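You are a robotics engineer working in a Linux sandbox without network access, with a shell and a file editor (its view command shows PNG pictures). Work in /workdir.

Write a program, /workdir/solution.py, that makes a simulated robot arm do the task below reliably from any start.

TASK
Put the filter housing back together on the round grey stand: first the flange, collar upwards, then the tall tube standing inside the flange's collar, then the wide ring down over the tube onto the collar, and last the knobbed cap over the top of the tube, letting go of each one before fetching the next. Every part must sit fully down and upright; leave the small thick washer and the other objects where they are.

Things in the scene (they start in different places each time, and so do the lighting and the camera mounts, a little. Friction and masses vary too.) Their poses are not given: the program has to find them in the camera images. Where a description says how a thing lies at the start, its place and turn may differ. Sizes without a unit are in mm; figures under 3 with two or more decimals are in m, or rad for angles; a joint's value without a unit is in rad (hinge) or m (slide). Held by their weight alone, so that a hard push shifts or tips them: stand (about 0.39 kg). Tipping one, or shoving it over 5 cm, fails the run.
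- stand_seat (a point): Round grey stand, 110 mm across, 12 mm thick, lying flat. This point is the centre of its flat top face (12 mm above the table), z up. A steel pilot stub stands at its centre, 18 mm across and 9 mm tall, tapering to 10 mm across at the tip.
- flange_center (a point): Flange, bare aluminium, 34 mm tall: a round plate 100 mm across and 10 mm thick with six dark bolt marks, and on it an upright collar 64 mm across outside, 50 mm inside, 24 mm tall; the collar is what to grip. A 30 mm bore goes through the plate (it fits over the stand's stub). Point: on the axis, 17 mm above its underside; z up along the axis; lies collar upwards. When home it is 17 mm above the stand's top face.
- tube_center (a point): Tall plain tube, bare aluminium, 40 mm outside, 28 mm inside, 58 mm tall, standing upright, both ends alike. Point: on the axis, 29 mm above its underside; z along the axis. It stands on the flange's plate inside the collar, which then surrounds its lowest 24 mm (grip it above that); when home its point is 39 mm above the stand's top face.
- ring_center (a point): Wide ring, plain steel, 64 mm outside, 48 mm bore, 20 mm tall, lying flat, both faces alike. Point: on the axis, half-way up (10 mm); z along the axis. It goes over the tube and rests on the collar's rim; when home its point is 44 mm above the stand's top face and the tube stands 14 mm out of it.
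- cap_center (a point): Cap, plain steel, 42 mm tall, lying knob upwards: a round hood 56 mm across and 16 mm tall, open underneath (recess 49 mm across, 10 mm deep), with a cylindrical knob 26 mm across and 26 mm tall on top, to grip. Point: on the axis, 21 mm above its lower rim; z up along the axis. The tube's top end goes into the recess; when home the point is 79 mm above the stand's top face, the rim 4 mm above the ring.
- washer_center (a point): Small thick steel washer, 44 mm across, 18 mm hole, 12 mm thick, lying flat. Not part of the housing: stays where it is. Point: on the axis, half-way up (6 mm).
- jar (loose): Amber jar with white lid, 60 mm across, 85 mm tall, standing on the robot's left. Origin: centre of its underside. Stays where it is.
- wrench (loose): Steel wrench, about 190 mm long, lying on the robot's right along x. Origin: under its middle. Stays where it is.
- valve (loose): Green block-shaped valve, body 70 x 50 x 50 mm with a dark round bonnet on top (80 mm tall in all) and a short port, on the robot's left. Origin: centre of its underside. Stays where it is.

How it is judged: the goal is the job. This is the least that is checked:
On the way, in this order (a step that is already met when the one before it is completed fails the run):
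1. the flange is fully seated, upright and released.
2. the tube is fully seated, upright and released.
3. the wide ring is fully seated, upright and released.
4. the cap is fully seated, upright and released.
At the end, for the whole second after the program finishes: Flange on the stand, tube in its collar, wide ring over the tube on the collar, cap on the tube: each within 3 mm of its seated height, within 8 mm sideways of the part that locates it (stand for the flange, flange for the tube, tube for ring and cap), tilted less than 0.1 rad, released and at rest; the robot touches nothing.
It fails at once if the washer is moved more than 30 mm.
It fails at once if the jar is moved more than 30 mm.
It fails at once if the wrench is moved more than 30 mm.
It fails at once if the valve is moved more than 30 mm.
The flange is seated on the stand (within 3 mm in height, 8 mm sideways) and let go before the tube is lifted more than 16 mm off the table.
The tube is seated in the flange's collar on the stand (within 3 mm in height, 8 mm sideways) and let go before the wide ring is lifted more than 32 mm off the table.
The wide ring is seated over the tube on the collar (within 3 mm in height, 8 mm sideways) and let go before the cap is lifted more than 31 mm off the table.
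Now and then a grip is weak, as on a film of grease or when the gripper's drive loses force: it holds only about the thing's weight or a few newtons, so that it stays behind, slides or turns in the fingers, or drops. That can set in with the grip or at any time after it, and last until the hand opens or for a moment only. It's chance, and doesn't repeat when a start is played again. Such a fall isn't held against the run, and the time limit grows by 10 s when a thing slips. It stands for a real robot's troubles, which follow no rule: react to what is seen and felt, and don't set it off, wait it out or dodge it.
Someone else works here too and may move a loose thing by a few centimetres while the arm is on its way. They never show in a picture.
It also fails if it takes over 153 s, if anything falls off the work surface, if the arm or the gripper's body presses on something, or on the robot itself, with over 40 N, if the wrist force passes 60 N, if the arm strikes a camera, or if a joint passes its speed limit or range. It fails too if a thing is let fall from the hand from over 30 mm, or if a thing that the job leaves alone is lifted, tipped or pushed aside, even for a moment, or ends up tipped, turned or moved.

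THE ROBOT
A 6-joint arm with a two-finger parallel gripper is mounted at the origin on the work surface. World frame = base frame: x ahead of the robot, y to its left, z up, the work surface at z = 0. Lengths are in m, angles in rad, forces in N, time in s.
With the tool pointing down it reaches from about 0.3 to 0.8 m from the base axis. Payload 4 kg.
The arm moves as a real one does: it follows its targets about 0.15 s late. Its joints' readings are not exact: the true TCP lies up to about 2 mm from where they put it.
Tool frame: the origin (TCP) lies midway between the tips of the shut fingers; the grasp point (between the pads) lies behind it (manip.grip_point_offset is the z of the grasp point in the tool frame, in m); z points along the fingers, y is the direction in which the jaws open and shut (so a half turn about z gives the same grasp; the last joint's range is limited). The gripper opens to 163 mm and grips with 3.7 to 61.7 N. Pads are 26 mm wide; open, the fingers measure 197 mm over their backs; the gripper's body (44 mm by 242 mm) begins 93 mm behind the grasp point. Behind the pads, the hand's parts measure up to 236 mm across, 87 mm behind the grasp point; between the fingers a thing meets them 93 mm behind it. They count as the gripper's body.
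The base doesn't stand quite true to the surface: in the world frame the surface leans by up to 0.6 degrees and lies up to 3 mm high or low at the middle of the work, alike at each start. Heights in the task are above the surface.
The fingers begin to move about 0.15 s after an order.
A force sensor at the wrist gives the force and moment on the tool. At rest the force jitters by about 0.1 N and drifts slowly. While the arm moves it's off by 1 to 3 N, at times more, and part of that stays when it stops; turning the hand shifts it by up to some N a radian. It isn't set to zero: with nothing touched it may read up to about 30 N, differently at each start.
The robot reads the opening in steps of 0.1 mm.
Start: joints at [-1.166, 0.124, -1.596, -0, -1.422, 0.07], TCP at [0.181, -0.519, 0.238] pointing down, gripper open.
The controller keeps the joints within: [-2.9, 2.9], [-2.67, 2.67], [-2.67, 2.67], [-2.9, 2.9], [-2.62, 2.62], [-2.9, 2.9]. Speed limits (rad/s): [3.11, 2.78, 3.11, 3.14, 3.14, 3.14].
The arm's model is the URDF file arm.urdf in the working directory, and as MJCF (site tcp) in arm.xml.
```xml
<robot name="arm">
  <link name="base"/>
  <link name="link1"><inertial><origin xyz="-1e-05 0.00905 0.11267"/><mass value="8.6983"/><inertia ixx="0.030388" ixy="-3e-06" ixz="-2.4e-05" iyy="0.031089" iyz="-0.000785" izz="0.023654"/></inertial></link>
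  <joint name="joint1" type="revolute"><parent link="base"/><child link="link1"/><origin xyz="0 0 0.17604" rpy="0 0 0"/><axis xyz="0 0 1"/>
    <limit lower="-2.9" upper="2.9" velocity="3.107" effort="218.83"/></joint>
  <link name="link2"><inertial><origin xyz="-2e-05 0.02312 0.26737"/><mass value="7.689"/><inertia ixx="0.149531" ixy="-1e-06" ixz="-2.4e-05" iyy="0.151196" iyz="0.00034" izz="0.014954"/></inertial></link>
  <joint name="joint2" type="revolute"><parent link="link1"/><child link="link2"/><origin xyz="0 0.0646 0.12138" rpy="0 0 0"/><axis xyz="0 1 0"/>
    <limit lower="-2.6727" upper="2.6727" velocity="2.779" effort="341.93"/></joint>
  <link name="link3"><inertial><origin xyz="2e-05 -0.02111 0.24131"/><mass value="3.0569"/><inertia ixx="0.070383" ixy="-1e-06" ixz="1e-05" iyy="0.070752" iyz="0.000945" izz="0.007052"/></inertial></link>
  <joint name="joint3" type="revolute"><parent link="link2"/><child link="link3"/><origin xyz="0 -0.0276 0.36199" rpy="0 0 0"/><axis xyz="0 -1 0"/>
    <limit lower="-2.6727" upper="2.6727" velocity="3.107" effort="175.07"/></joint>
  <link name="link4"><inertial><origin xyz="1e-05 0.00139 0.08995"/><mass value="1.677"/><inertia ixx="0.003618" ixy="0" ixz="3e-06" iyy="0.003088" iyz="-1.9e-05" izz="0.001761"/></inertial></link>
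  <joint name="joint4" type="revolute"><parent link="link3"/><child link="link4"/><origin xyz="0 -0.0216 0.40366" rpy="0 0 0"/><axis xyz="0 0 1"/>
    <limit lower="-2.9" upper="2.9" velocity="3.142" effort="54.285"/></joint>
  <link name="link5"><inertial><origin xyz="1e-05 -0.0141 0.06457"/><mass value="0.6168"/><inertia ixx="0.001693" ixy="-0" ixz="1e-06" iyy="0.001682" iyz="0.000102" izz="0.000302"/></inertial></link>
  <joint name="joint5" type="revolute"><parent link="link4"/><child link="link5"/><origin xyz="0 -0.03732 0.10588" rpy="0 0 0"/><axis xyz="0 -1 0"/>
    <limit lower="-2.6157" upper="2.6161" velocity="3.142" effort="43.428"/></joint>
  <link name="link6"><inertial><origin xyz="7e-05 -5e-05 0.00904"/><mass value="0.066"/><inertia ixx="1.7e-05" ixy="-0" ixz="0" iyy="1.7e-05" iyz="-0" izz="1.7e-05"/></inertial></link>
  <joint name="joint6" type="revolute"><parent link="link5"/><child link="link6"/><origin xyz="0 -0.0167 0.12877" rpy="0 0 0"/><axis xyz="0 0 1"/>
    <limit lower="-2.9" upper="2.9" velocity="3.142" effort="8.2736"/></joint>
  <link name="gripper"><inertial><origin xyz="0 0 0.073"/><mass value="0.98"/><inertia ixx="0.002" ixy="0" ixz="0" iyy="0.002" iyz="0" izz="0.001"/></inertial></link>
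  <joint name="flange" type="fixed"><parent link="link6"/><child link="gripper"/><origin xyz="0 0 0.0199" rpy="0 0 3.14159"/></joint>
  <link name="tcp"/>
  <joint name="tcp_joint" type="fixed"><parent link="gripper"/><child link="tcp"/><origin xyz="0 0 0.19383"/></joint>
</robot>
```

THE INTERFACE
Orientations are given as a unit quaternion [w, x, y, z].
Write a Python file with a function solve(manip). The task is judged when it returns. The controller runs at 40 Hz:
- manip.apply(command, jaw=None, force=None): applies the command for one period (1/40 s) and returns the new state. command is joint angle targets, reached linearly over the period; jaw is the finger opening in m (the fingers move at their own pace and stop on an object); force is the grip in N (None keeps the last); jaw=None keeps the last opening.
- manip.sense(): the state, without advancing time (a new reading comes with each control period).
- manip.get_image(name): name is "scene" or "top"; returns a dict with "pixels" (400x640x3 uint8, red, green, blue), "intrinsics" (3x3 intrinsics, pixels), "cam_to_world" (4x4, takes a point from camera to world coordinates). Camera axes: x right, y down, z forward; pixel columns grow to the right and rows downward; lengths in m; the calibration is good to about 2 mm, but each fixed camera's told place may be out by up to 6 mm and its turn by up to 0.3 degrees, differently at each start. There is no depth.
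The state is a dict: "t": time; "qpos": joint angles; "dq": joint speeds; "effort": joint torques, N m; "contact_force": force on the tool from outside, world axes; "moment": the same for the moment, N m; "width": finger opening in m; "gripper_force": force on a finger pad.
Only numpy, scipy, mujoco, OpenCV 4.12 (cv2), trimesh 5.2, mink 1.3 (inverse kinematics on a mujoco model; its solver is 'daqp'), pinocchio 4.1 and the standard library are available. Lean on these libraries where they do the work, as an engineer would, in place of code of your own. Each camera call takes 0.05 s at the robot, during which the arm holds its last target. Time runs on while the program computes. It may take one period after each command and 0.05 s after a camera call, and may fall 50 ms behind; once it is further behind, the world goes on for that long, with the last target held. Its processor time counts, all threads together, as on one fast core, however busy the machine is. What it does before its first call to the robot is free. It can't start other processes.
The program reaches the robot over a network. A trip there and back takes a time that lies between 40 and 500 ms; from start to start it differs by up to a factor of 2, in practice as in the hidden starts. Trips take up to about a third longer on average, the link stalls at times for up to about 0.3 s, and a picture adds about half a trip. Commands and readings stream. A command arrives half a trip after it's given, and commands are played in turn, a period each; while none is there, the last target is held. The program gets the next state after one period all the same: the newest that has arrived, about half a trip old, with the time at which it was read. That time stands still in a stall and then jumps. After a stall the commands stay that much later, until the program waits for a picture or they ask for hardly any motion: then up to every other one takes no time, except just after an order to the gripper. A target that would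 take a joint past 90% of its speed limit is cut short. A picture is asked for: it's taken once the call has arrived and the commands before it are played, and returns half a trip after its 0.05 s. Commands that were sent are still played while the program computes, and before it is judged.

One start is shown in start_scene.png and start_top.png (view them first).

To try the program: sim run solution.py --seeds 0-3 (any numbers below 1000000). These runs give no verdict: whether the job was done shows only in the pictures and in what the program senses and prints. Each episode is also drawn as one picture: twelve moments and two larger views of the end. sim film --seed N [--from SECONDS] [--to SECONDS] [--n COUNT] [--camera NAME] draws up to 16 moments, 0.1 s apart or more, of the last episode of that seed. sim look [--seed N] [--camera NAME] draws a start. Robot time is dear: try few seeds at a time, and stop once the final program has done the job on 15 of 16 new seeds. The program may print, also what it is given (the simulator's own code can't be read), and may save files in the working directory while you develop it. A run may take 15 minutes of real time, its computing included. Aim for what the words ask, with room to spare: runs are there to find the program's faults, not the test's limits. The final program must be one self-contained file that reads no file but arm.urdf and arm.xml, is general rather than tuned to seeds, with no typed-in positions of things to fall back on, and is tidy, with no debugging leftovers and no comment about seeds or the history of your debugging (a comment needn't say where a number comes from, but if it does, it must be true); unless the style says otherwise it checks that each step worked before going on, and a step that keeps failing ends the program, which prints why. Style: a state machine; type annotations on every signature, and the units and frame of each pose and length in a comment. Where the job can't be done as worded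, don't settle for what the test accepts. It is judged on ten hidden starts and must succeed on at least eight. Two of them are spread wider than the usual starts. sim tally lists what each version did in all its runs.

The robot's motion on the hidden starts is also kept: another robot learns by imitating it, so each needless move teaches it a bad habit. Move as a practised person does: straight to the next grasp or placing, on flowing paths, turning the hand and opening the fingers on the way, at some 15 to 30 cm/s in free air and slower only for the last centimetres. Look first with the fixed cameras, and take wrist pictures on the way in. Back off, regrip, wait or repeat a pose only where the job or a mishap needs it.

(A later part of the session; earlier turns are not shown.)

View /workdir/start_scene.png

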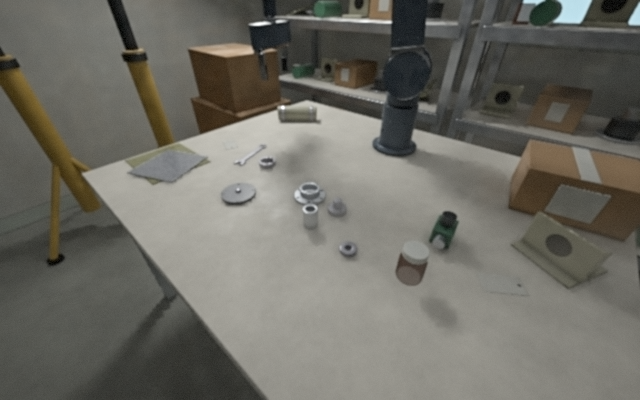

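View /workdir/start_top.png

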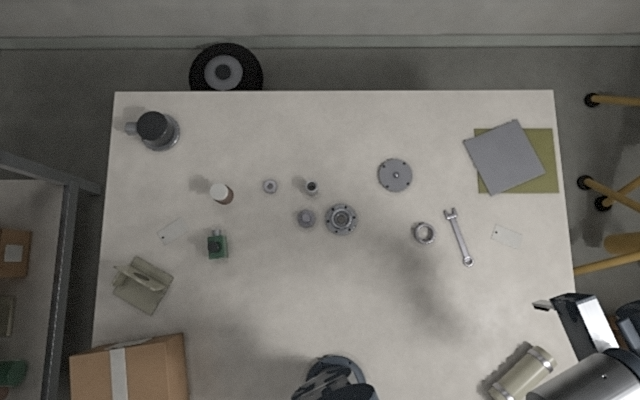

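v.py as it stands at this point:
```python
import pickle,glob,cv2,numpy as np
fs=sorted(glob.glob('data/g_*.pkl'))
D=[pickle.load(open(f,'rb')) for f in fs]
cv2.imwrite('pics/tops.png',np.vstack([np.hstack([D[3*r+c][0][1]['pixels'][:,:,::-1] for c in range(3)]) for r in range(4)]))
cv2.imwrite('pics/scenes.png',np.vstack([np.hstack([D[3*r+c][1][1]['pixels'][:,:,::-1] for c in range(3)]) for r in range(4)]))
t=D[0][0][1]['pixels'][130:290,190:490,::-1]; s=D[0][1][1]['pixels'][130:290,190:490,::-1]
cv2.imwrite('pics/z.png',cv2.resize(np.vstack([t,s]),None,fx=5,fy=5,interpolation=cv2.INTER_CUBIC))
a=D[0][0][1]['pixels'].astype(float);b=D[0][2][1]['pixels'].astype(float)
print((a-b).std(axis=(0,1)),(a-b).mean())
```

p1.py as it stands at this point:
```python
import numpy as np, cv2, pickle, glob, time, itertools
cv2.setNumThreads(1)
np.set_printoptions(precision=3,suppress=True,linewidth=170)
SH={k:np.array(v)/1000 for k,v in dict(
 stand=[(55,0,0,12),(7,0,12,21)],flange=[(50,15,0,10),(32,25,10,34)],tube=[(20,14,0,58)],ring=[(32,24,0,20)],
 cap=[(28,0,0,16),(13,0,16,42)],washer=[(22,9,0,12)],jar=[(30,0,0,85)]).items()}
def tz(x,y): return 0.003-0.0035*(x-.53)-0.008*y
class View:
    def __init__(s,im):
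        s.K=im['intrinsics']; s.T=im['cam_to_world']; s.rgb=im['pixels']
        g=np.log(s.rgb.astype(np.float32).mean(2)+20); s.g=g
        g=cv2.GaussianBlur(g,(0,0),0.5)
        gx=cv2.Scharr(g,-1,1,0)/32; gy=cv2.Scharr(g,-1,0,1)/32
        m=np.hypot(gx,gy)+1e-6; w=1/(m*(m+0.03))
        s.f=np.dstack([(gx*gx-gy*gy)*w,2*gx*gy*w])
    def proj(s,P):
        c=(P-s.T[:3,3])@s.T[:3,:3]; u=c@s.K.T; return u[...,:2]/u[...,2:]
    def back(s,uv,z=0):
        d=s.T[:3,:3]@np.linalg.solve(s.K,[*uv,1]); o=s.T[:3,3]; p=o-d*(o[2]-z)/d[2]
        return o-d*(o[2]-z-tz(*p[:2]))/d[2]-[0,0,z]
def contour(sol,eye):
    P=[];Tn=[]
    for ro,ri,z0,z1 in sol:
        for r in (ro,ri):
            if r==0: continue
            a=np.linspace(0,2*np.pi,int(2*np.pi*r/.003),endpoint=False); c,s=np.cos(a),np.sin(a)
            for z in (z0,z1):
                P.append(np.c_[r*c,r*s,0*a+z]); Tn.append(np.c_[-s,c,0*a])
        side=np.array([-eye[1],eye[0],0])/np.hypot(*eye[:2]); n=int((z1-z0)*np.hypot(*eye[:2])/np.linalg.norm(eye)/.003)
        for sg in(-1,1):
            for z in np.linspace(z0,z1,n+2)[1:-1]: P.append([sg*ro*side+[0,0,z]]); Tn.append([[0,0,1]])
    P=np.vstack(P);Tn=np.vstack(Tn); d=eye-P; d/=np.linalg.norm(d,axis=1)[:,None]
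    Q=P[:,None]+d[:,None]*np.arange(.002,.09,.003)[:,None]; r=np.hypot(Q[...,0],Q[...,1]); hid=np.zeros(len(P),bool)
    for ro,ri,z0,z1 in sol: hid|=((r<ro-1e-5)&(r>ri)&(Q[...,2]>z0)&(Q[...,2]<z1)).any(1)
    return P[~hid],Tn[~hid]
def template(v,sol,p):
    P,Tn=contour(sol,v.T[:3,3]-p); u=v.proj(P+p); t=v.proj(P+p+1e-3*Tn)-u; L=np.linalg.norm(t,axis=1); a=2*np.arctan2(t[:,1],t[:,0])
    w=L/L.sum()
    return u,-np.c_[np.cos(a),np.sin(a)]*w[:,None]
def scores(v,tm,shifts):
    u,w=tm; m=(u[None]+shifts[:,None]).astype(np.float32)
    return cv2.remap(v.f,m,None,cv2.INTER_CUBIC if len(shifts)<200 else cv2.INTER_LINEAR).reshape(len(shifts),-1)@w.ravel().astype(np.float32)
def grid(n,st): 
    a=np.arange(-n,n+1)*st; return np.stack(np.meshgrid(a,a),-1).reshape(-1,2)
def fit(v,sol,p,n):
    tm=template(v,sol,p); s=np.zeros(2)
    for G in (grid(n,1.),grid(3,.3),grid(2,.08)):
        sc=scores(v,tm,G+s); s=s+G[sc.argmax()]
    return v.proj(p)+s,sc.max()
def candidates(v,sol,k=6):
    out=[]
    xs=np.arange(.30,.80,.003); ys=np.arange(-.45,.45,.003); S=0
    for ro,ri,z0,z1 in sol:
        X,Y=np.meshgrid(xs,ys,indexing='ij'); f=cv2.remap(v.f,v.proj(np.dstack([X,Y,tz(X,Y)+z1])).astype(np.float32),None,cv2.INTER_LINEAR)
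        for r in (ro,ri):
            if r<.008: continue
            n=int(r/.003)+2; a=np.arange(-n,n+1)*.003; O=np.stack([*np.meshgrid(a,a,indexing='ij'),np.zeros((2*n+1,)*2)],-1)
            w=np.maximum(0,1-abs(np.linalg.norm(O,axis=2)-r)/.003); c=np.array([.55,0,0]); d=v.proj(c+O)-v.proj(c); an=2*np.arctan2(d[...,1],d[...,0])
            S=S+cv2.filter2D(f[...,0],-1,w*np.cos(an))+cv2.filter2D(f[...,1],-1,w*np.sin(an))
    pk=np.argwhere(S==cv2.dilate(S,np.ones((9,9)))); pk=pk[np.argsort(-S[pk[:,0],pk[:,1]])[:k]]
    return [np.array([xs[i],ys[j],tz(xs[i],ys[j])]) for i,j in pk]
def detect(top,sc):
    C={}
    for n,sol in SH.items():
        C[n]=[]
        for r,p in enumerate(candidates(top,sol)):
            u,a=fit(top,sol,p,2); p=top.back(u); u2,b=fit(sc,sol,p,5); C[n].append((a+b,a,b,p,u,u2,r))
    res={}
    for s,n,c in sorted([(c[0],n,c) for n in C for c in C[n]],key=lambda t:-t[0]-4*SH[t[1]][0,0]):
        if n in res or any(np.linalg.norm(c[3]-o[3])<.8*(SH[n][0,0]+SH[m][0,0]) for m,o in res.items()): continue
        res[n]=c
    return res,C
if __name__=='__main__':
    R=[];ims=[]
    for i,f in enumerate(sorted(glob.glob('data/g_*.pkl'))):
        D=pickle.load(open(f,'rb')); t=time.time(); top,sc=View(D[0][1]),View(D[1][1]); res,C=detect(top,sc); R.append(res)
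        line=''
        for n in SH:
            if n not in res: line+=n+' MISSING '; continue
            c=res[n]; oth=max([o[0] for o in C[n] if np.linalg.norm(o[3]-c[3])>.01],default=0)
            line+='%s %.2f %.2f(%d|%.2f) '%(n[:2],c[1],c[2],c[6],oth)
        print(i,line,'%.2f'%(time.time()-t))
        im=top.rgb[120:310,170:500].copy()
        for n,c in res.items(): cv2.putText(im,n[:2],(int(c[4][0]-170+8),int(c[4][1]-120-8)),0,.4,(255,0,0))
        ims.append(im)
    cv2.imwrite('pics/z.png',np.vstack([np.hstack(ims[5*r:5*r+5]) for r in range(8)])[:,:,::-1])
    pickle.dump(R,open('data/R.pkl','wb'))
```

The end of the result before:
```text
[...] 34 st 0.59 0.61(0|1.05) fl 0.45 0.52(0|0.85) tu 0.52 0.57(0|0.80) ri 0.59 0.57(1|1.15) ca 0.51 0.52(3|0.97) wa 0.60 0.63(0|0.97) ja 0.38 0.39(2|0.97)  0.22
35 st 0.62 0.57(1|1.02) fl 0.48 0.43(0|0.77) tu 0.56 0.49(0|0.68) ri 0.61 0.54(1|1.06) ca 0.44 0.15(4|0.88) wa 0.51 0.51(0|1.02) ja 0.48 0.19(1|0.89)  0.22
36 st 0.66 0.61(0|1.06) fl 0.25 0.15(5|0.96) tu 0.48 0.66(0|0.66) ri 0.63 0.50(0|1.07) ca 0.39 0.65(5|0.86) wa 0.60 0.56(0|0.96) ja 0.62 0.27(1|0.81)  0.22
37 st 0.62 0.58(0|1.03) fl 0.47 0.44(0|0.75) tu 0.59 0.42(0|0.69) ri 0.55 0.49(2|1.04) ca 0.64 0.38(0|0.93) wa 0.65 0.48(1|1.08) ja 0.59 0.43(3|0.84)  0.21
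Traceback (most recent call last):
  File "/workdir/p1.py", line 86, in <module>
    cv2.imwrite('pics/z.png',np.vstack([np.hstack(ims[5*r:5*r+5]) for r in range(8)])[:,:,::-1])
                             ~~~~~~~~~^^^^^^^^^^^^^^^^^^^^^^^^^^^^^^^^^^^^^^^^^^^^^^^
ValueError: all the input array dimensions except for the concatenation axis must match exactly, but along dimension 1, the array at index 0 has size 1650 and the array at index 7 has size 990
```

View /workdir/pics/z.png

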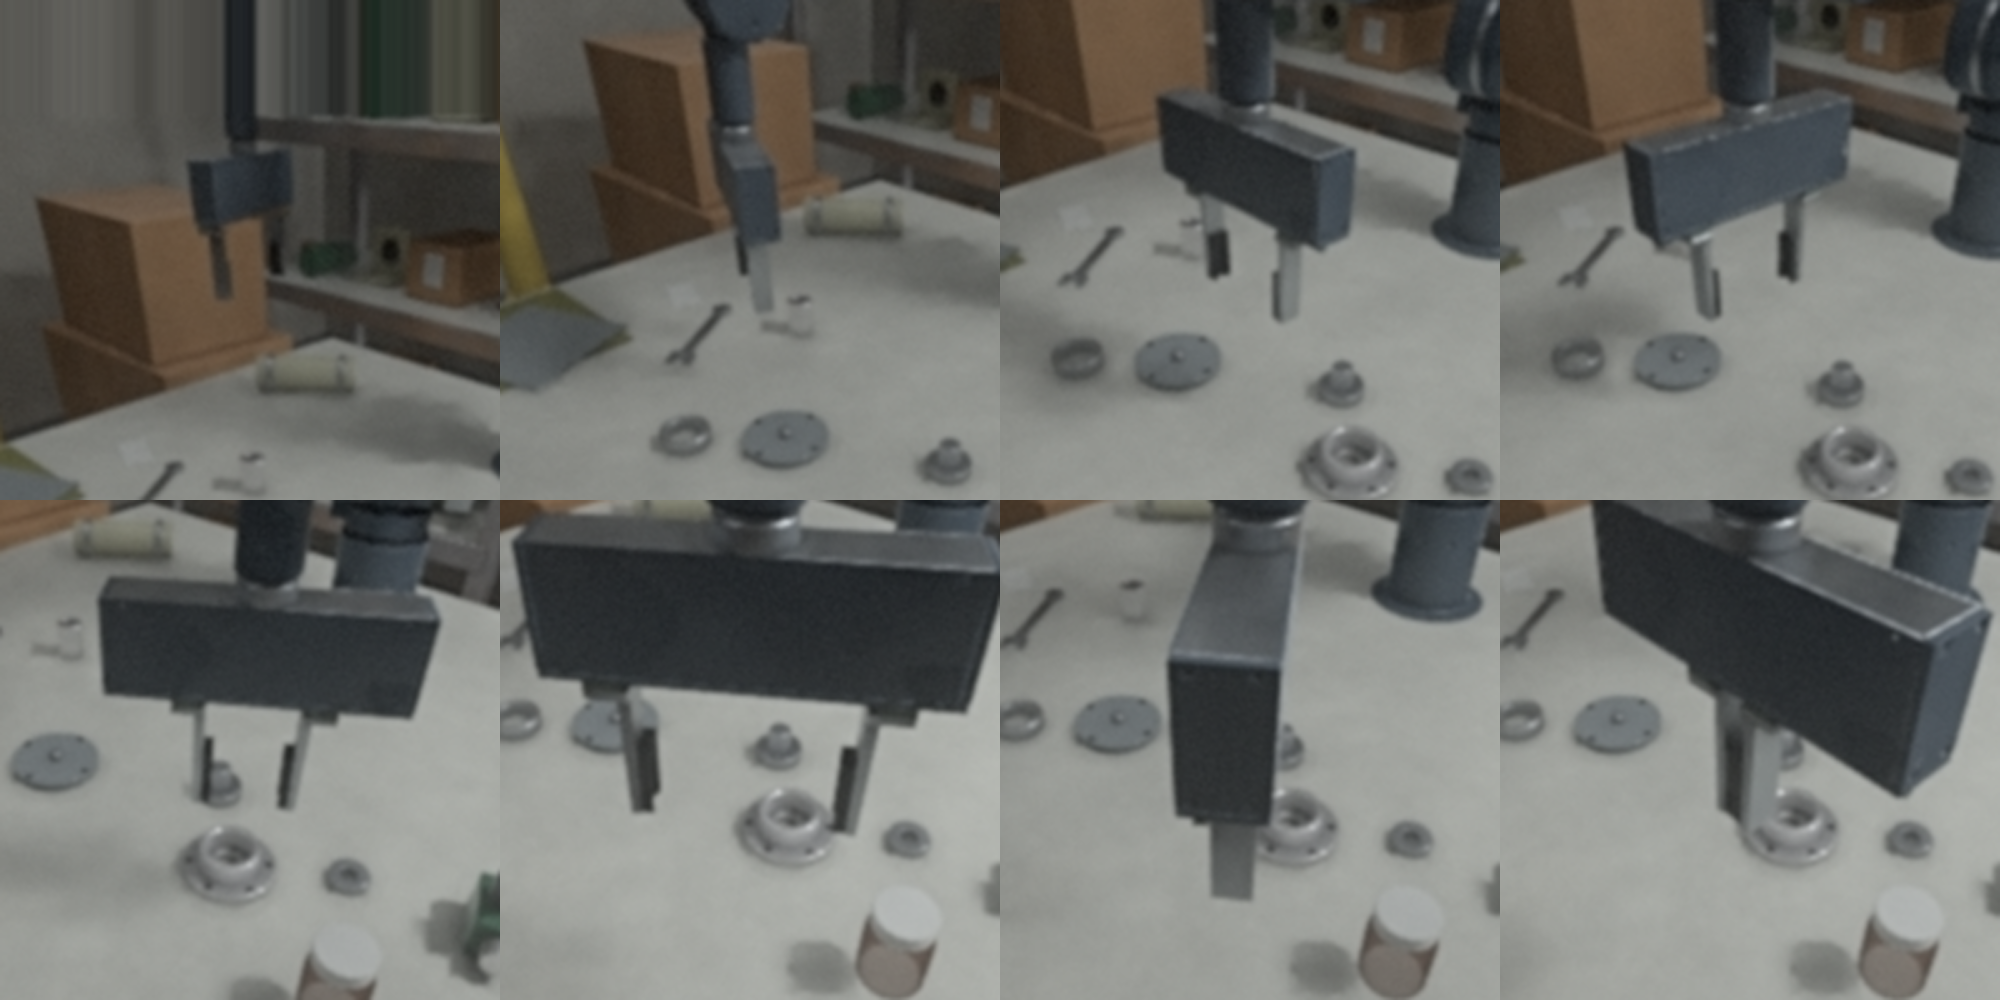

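```bash
cd /workdir; cat > p2.py <<'E'
from p1 import *
from scipy.optimize import linear_sum_assignment
SS=3
def basis(v,sol,p,pad,blur):
    """supersampled shading basis"""
    R=sol[:,0].max(); a=np.linspace(0,6.28,16); ring=np.c_[R*np.cos(a),R*np.sin(a),0*a]
    u=v.proj(np.vstack([ring+p]+[ring*s[0]/R+p+[0,0,s[3]] for s in sol])); lo=np.floor(u.min(0)).astype(int)-pad; hi=np.ceil(u.max(0)).astype(int)+pad+1
    w,h=hi-lo
    X,Y=np.meshgrid(lo[0]+(np.arange(w*SS)+.5)/SS-.5,lo[1]+(np.arange(h*SS)+.5)/SS-.5)
    M=(v.T[:3,:3]@np.linalg.inv(v.K)); d=np.dstack([X,Y,np.ones_like(X)])@M.T; o=v.T[:3,3]-p
    s=((d[...,0]+1j*d[...,1])/d[...,2]).astype(np.complex64); c=(o[0]+1j*o[1]-s*o[2]).astype(np.complex64)  # xy = c+s z
    Z=np.zeros(X.shape,np.float32); L=np.zeros(X.shape,int); k=0; order=[2]
    A=abs(s)**2+1e-9; B=(c*s.conj()).real; C=abs(c)**2
    for ro,ri,z0,z1 in sol:
        k+=1; r=abs(c+s*np.float32(z1)); m=(r<ro)&(r>=ri)&(z1>Z); Z[m]=z1; L[m]=k; order.append(1)
        for r,sg in((ro,1),(ri,-1)):
            if r==0: continue
            k+=1; D=B*B-A*(C-r*r); z=(-B+sg*np.sqrt(np.maximum(D,0)))/A; m=(D>0)&(z>z0)&(z<z1)&(z>Z); Z[m]=z[m]; L[m]=k; order.append(2)
    xy=c+s*Z; r=abs(xy); e=xy/(r+1e-9)
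    if sol[0,1]>0: k+=1; L[(L==0)&(r<sol[0,1])]=k; order.append(1)
    ch=[]
    def add(m,n):
        m=m.astype(np.float32); ch.append(m); q=m
        for _ in range(n): q=q*e; ch.extend([q.real,q.imag])
    for j,n in enumerate(order):
        if j and (L==j).sum()>SS*SS: add(L==j,n)
    for ro,ri,z0,z1 in sol:
        for rr in (ro,ri):
            if rr>0: add((L>0)&(np.hypot(r-rr,Z-z1)<BEV),1)
    add((L==0)*np.exp(-(r-R)/.008),HAL)
    add(L>0,0)
    Bs=np.stack([cv2.resize(x.astype(np.float32),(w,h),interpolation=cv2.INTER_AREA) for x in ch],-1)
    Bs=cv2.GaussianBlur(Bs,(0,0),blur)
    m=cv2.dilate((Bs[...,-1]>.5).astype(np.uint8),cv2.getStructuringElement(cv2.MORPH_ELLIPSE,(2*pad+1,)*2))>0
    yy,xx=np.nonzero(m); return np.c_[xx,yy]+lo, np.c_[Bs[m][:,:-1],np.ones(len(xx))]
BEV=.002; HAL=2; RID=.3
def rfit(v,sol,p,n,blur):
    u,B=basis(v,sol,p,3,blur); G=B.T@B; Lc=np.linalg.cholesky(G+RID*np.diag([1]*(len(G)-1)+[0])); Q=np.linalg.solve(Lc,B.T).astype(np.float32)
    s=np.zeros(2)
    for Gd in (grid(n,1.),grid(2,.33),grid(2,.1)):
        I=cv2.remap(v.g,(u[None]+(Gd+s)[:,None]).astype(np.float32),None,cv2.INTER_CUBIC); I-=I.mean(1,keepdims=True)
        tot=(I*I).sum(1)+len(u)*.012**2; ex=((I@Q.T)**2).sum(1); sc=-np.log(1-ex/tot)
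        s=s+Gd[sc.argmax()]
    return v.proj(p)+s,sc.max()
def detect(top,sc):
    C={}
    for n,sol in SH.items():
        C[n]=[]
        for r,p in enumerate(candidates(top,sol,7)):
            u,a=rfit(top,sol,p,2,.6); p=top.back(u); u2,b=rfit(sc,sol,p,5,.9); C[n].append((a+b,a,b,p,u,u2,r))
    res={}
    for s,n,c in sorted([(c[0],n,c) for n in C for c in C[n]],key=lambda t:-t[0]-10*SH[t[1]][0,0]):
        if n in res or any(np.linalg.norm(c[3]-o[3])<.8*(SH[n][0,0]+SH[m][0,0]) for m,o in res.items()): continue
        res[n]=c
    return res,C
if __name__=='__main__':
    R=[];ims=[]
    for i,f in enumerate(sorted(glob.glob('data/g_*.pkl'))):
        D=pickle.load(open(f,'rb')); t=time.time(); top,sc=View(D[0][1]),View(D[1][1]); res,C=detect(top,sc); R.append(res)
        line=''
        for n in SH:
            if n not in res: line+=n+' MISSING '; continue
            c=res[n]; oth=max([o[0] for o in C[n] if np.linalg.norm(o[3]-c[3])>.01],default=0)
            line+='%s %.1f %.1f(%d|%.1f) '%(n[:2],c[1],c[2],c[6],oth)
        print(i,line,'%.2f'%(time.time()-t))
        im=top.rgb[120:310,170:500].copy()
        for n,c in res.items(): cv2.putText(im,n[:2],(int(c[4][0]-170+8),int(c[4][1]-120-8)),0,.4,(255,0,0))
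        ims.append(im)
    ims+=[0*im]*2
    cv2.imwrite('pics/z.png',np.vstack([np.hstack(ims[5*r:5*r+5]) for r in range(8)])[:,:,::-1])
    pickle.dump(R,open('data/R.pkl','wb'))
E
OPENBLAS_NUM_THREADS=1 python p2.py
```

View /workdir/pics/z.png

```text
0 st 0.8 2.4(1|2.9) fl 1.6 2.5(1|4.0) tu 2.3 1.5(0|3.8) ri 1.1 2.8(5|4.8) ca 2.0 2.9(4|4.5) wa 2.3 2.9(5|5.0) ja 2.8 2.4(5|3.6)  0.64
1 st 1.6 2.6(0|3.0) fl 1.9 3.2(1|4.5) tu 2.4 2.3(0|3.7) ri 1.4 3.1(3|5.2) ca 2.2 3.0(0|5.1) wa 2.4 3.1(6|5.5) ja 1.7 1.4(4|3.2)  0.63
2 st 1.0 2.7(1|2.6) fl 1.8 2.3(0|4.2) tu 3.1 1.8(1|4.4) ri 3.0 2.6(2|4.4) ca 2.7 2.7(0|4.8) wa 2.0 2.2(5|5.6) ja 2.7 1.6(5|2.9)  0.60
3 st 1.2 2.9(0|2.8) fl 1.7 2.3(2|3.8) tu 3.1 2.0(0|3.7) ri 2.2 2.8(6|4.6) ca 2.2 3.4(0|4.6) wa 2.6 2.4(0|4.7) ja 2.1 1.3(5|3.2)  0.66
4 st 1.6 2.7(0|2.5) fl 1.7 2.1(1|4.6) tu 2.4 1.7(0|3.9) ri 2.5 3.1(3|4.5) ca 2.4 2.7(0|4.9) wa 2.2 2.9(5|5.0) ja 1.6 1.3(4|3.1)  0.63
5 st 0.9 2.5(1|2.9) fl 1.3 2.7(1|3.8) tu 2.4 2.1(0|3.8) ri 2.1 1.8(5|4.8) ca 2.0 2.4(4|4.7) wa 2.4 2.8(0|4.8) ja 2.6 1.5(6|2.8)  0.56
6 st 1.6 2.7(0|3.1) fl 1.7 2.8(1|4.4) tu 2.5 2.3(0|4.1) ri 2.4 1.8(3|4.4) ca 2.3 2.8(5|4.2) wa 2.6 2.9(0|4.7) ja 1.7 1.6(4|3.9)  0.59
7 st 1.4 2.8(0|3.2) fl 1.9 2.4(3|4.7) tu 2.4 1.4(6|4.8) ri 2.1 3.0(0|4.9) ca 2.7 2.1(4|4.7) wa 2.3 2.8(0|4.9) ja 1.6 1.3(4|2.5)  0.64
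8 st 1.7 2.7(0|2.7) fl 1.6 3.0(1|4.2) tu 2.1 2.8(0|3.8) ri 1.4 2.4(2|5.3) ca 2.5 2.9(5|4.9) wa 2.0 2.9(0|4.6) ja 1.9 1.1(4|3.0)  0.62
9 st 1.0 2.7(1|3.1) fl 1.8 1.6(3|4.3) tu 2.5 1.5(0|3.6) ri 1.9 2.2(1|4.2) ca 2.3 2.8(4|4.5) wa 1.8 3.0(0|4.6) ja 1.3 1.8(3|3.2)  0.59
10 st 1.4 2.2(0|3.0) fl 1.8 3.0(1|4.3) tu 2.4 1.7(2|4.0) ri 2.0 2.3(2|4.8) ca 2.5 3.0(6|5.0) wa 2.1 3.0(4|4.2) ja 2.9 1.5(5|2.9)  0.56
11 st 1.5 2.4(1|3.3) fl 1.4 3.3(1|4.0) tu 2.9 2.6(0|4.4) ri 1.0 2.8(0|4.5) ca 2.0 2.3(2|5.0) wa 2.3 3.6(0|5.1) ja 2.5 1.9(6|2.8)  0.58
12 st 1.6 2.2(0|3.5) fl 1.3 2.9(0|4.0) tu 2.7 2.6(1|3.6) ri 2.3 2.3(3|3.7) ca 1.7 2.9(5|4.9) wa 3.0 3.2(0|4.6) ja 1.3 0.9(4|3.3)  0.61
13 st 1.1 2.3(1|2.5) fl 1.5 2.5(1|4.0) tu 2.2 1.5(0|3.6) ri 1.5 2.1(2|4.2) ca 1.9 2.5(1|4.3) wa 2.1 3.0(5|4.8) ja 2.9 1.6(6|3.0)  0.60
14 st 0.8 2.6(1|3.7) fl 2.0 1.8(2|4.7) tu 2.7 1.9(0|3.5) ri 2.2 2.9(0|4.1) ca 1.4 2.6(5|4.9) wa 2.1 3.1(0|4.9) ja 2.6 1.8(2|3.7)  0.61
15 st 1.5 2.9(1|2.0) fl 1.6 2.6(0|4.5) tu 2.8 2.4(0|4.4) ri 2.1 1.6(3|4.8) ca 2.0 3.1(6|4.9) wa 2.3 3.0(0|4.5) ja 1.7 1.5(5|3.1)  0.61
16 st 1.0 2.4(1|2.3) fl 2.2 1.7(2|3.8) tu 2.2 1.9(6|5.1) ri 1.5 2.8(1|4.2) ca 2.6 2.5(3|3.9) wa 2.5 2.7(0|4.9) ja 1.8 1.2(0|3.8)  0.62
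17 st 1.2 1.7(0|3.1) fl 1.8 2.5(1|4.3) tu 2.4 1.9(0|3.8) ri 1.1 3.2(5|4.6) ca 2.5 2.9(0|4.8) wa 2.3 2.9(5|5.0) ja 1.4 1.2(4|4.2)  0.55
18 st 1.5 2.8(0|3.1) fl 1.6 2.8(1|4.5) tu 2.2 2.2(0|3.5) ri 2.6 2.7(5|4.3) ca 2.0 3.1(3|5.2) wa 2.2 2.8(4|4.5) ja 2.2 1.5(6|3.1)  0.58
19 st 1.4 2.5(0|2.9) fl 1.6 2.7(1|3.5) tu 2.2 2.3(6|3.9) ri 2.1 2.9(6|4.0) ca 2.0 1.8(5|4.1) wa 2.0 2.5(1|3.9) ja 1.5 1.6(4|4.3)  0.61
20 st 1.3 2.2(0|2.9) fl 1.7 3.0(1|4.1) tu 2.3 2.0(6|4.3) ri 2.0 1.5(2|4.6) ca 2.3 2.7(1|4.7) wa 2.0 2.7(1|4.4) ja 1.5 1.4(5|2.7)  0.62
21 st 1.4 1.9(1|2.9) fl 1.8 2.9(1|4.3) tu 2.5 1.8(2|3.9) ri 2.3 1.9(5|4.6) ca 2.1 3.1(3|4.5) wa 2.0 3.0(0|4.5) ja 2.8 1.4(6|3.1)  0.60
22 st 1.3 1.8(0|3.3) fl 1.6 2.4(5|3.7) tu 1.6 1.7(6|4.3) ri 2.0 2.0(4|4.0) ca 2.5 2.4(3|4.5) wa 2.8 3.2(0|4.5) ja 2.6 1.8(3|3.0)  0.63
23 st 1.2 2.2(0|2.6) fl 1.6 2.7(1|3.8) tu 1.9 1.7(6|3.7) ri 2.3 1.7(2|4.3) ca 2.4 1.9(5|4.4) wa 1.9 2.9(0|4.2) ja 1.9 1.4(6|3.7)  0.64
24 st 1.1 2.7(1|3.4) fl 1.7 1.8(2|4.7) tu 2.8 2.3(0|4.5) ri 2.1 2.9(0|4.6) ca 1.9 2.5(6|4.9) wa 2.3 2.9(1|4.6) ja 2.3 1.7(4|3.2)  0.64
25 st 1.1 1.9(0|2.9) fl 1.2 2.3(0|3.8) tu 2.9 1.7(0|3.7) ri 1.8 2.6(1|4.1) ca 2.0 2.0(4|4.5) wa 2.4 2.9(0|4.5) ja 1.8 1.4(5|2.9)  0.63
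26 st 1.8 2.2(0|2.8) fl 1.8 2.9(2|4.8) tu 2.5 2.3(0|4.1) ri 1.7 2.4(5|5.3) ca 2.8 3.3(0|5.1) wa 2.3 3.2(3|4.8) ja 2.1 2.1(4|3.4)  0.66
27 st 0.9 2.2(1|2.9) fl 1.5 2.4(1|3.7) tu 3.1 2.0(0|4.6) ri 2.0 2.1(4|4.0) ca 2.0 2.5(6|4.8) wa 2.4 2.7(0|5.0) ja 2.9 1.3(4|3.2)  0.64
28 st 1.3 2.8(0|2.6) fl 1.4 2.3(1|4.0) tu 2.8 2.4(0|4.1) ri 1.8 2.6(0|4.2) ca 1.8 2.5(3|4.7) wa 2.2 3.2(0|4.5) ja 2.3 2.2(5|2.6)  0.65
29 st 1.3 2.7(1|2.7) fl 1.7 2.5(1|4.6) tu 2.7 2.3(0|3.3) ri 1.4 2.9(0|4.5) ca 2.2 2.9(1|5.1) wa 2.1 3.6(1|4.6) ja 2.6 1.9(2|3.2)  0.62
30 st 1.9 2.8(0|3.1) fl 1.4 2.6(1|3.9) tu 2.0 1.9(2|4.8) ri 2.0 1.8(5|3.8) ca 1.7 2.7(6|4.6) wa 2.4 2.6(1|4.4) ja 1.2 1.0(6|3.0)  0.61
31 st 1.2 1.4(0|3.2) fl 1.6 2.6(1|4.5) tu 1.5 2.3(4|3.8) ri 2.3 1.8(6|4.1) ca 2.1 3.0(0|4.3) wa 2.5 3.2(0|4.4) ja 1.5 1.8(5|3.9)  0.61
32 st 1.2 2.9(1|3.3) fl 1.8 3.3(1|4.5) tu 2.5 2.0(0|4.0) ri 2.0 2.9(5|5.0) ca 2.3 3.1(0|4.9) wa 2.6 3.5(0|4.6) ja 1.9 2.1(4|3.7)  0.61
33 st 1.4 1.4(5|2.4) fl 1.3 3.2(1|4.5) tu 1.8 1.3(6|4.2) ri 1.9 2.4(2|4.4) ca 2.6 2.3(3|4.8) wa 2.3 2.9(1|4.8) ja 2.7 1.7(3|2.7)  0.63
34 st 1.4 2.7(0|3.1) fl 2.2 1.8(6|4.4) tu 2.6 1.8(0|3.8) ri 1.9 2.9(1|4.5) ca 2.4 2.9(3|4.5) wa 2.3 2.9(0|4.4) ja 1.7 1.5(5|3.4)  0.63
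35 st 0.9 2.0(1|2.6) fl 1.6 2.8(1|4.5) tu 2.1 1.5(0|4.6) ri 2.6 2.5(3|4.3) ca 1.8 3.0(6|4.6) wa 2.2 3.0(6|4.9) ja 1.6 1.0(3|3.0)  0.57
36 st 1.7 2.6(0|2.2) fl 1.5 2.5(1|4.0) tu 3.0 2.4(0|4.0) ri 2.3 1.8(5|4.4) ca 1.7 2.9(5|5.1) wa 2.3 2.5(0|4.5) ja 1.5 1.0(3|3.3)  0.58
37 st 1.2 2.8(0|2.3) fl 1.5 2.3(1|4.2) tu 2.1 1.9(5|4.4) ri 1.8 2.4(5|4.1) ca 2.8 3.1(0|4.8) wa 2.3 2.5(3|4.6) ja 2.5 2.0(3|3.4)  0.56
```

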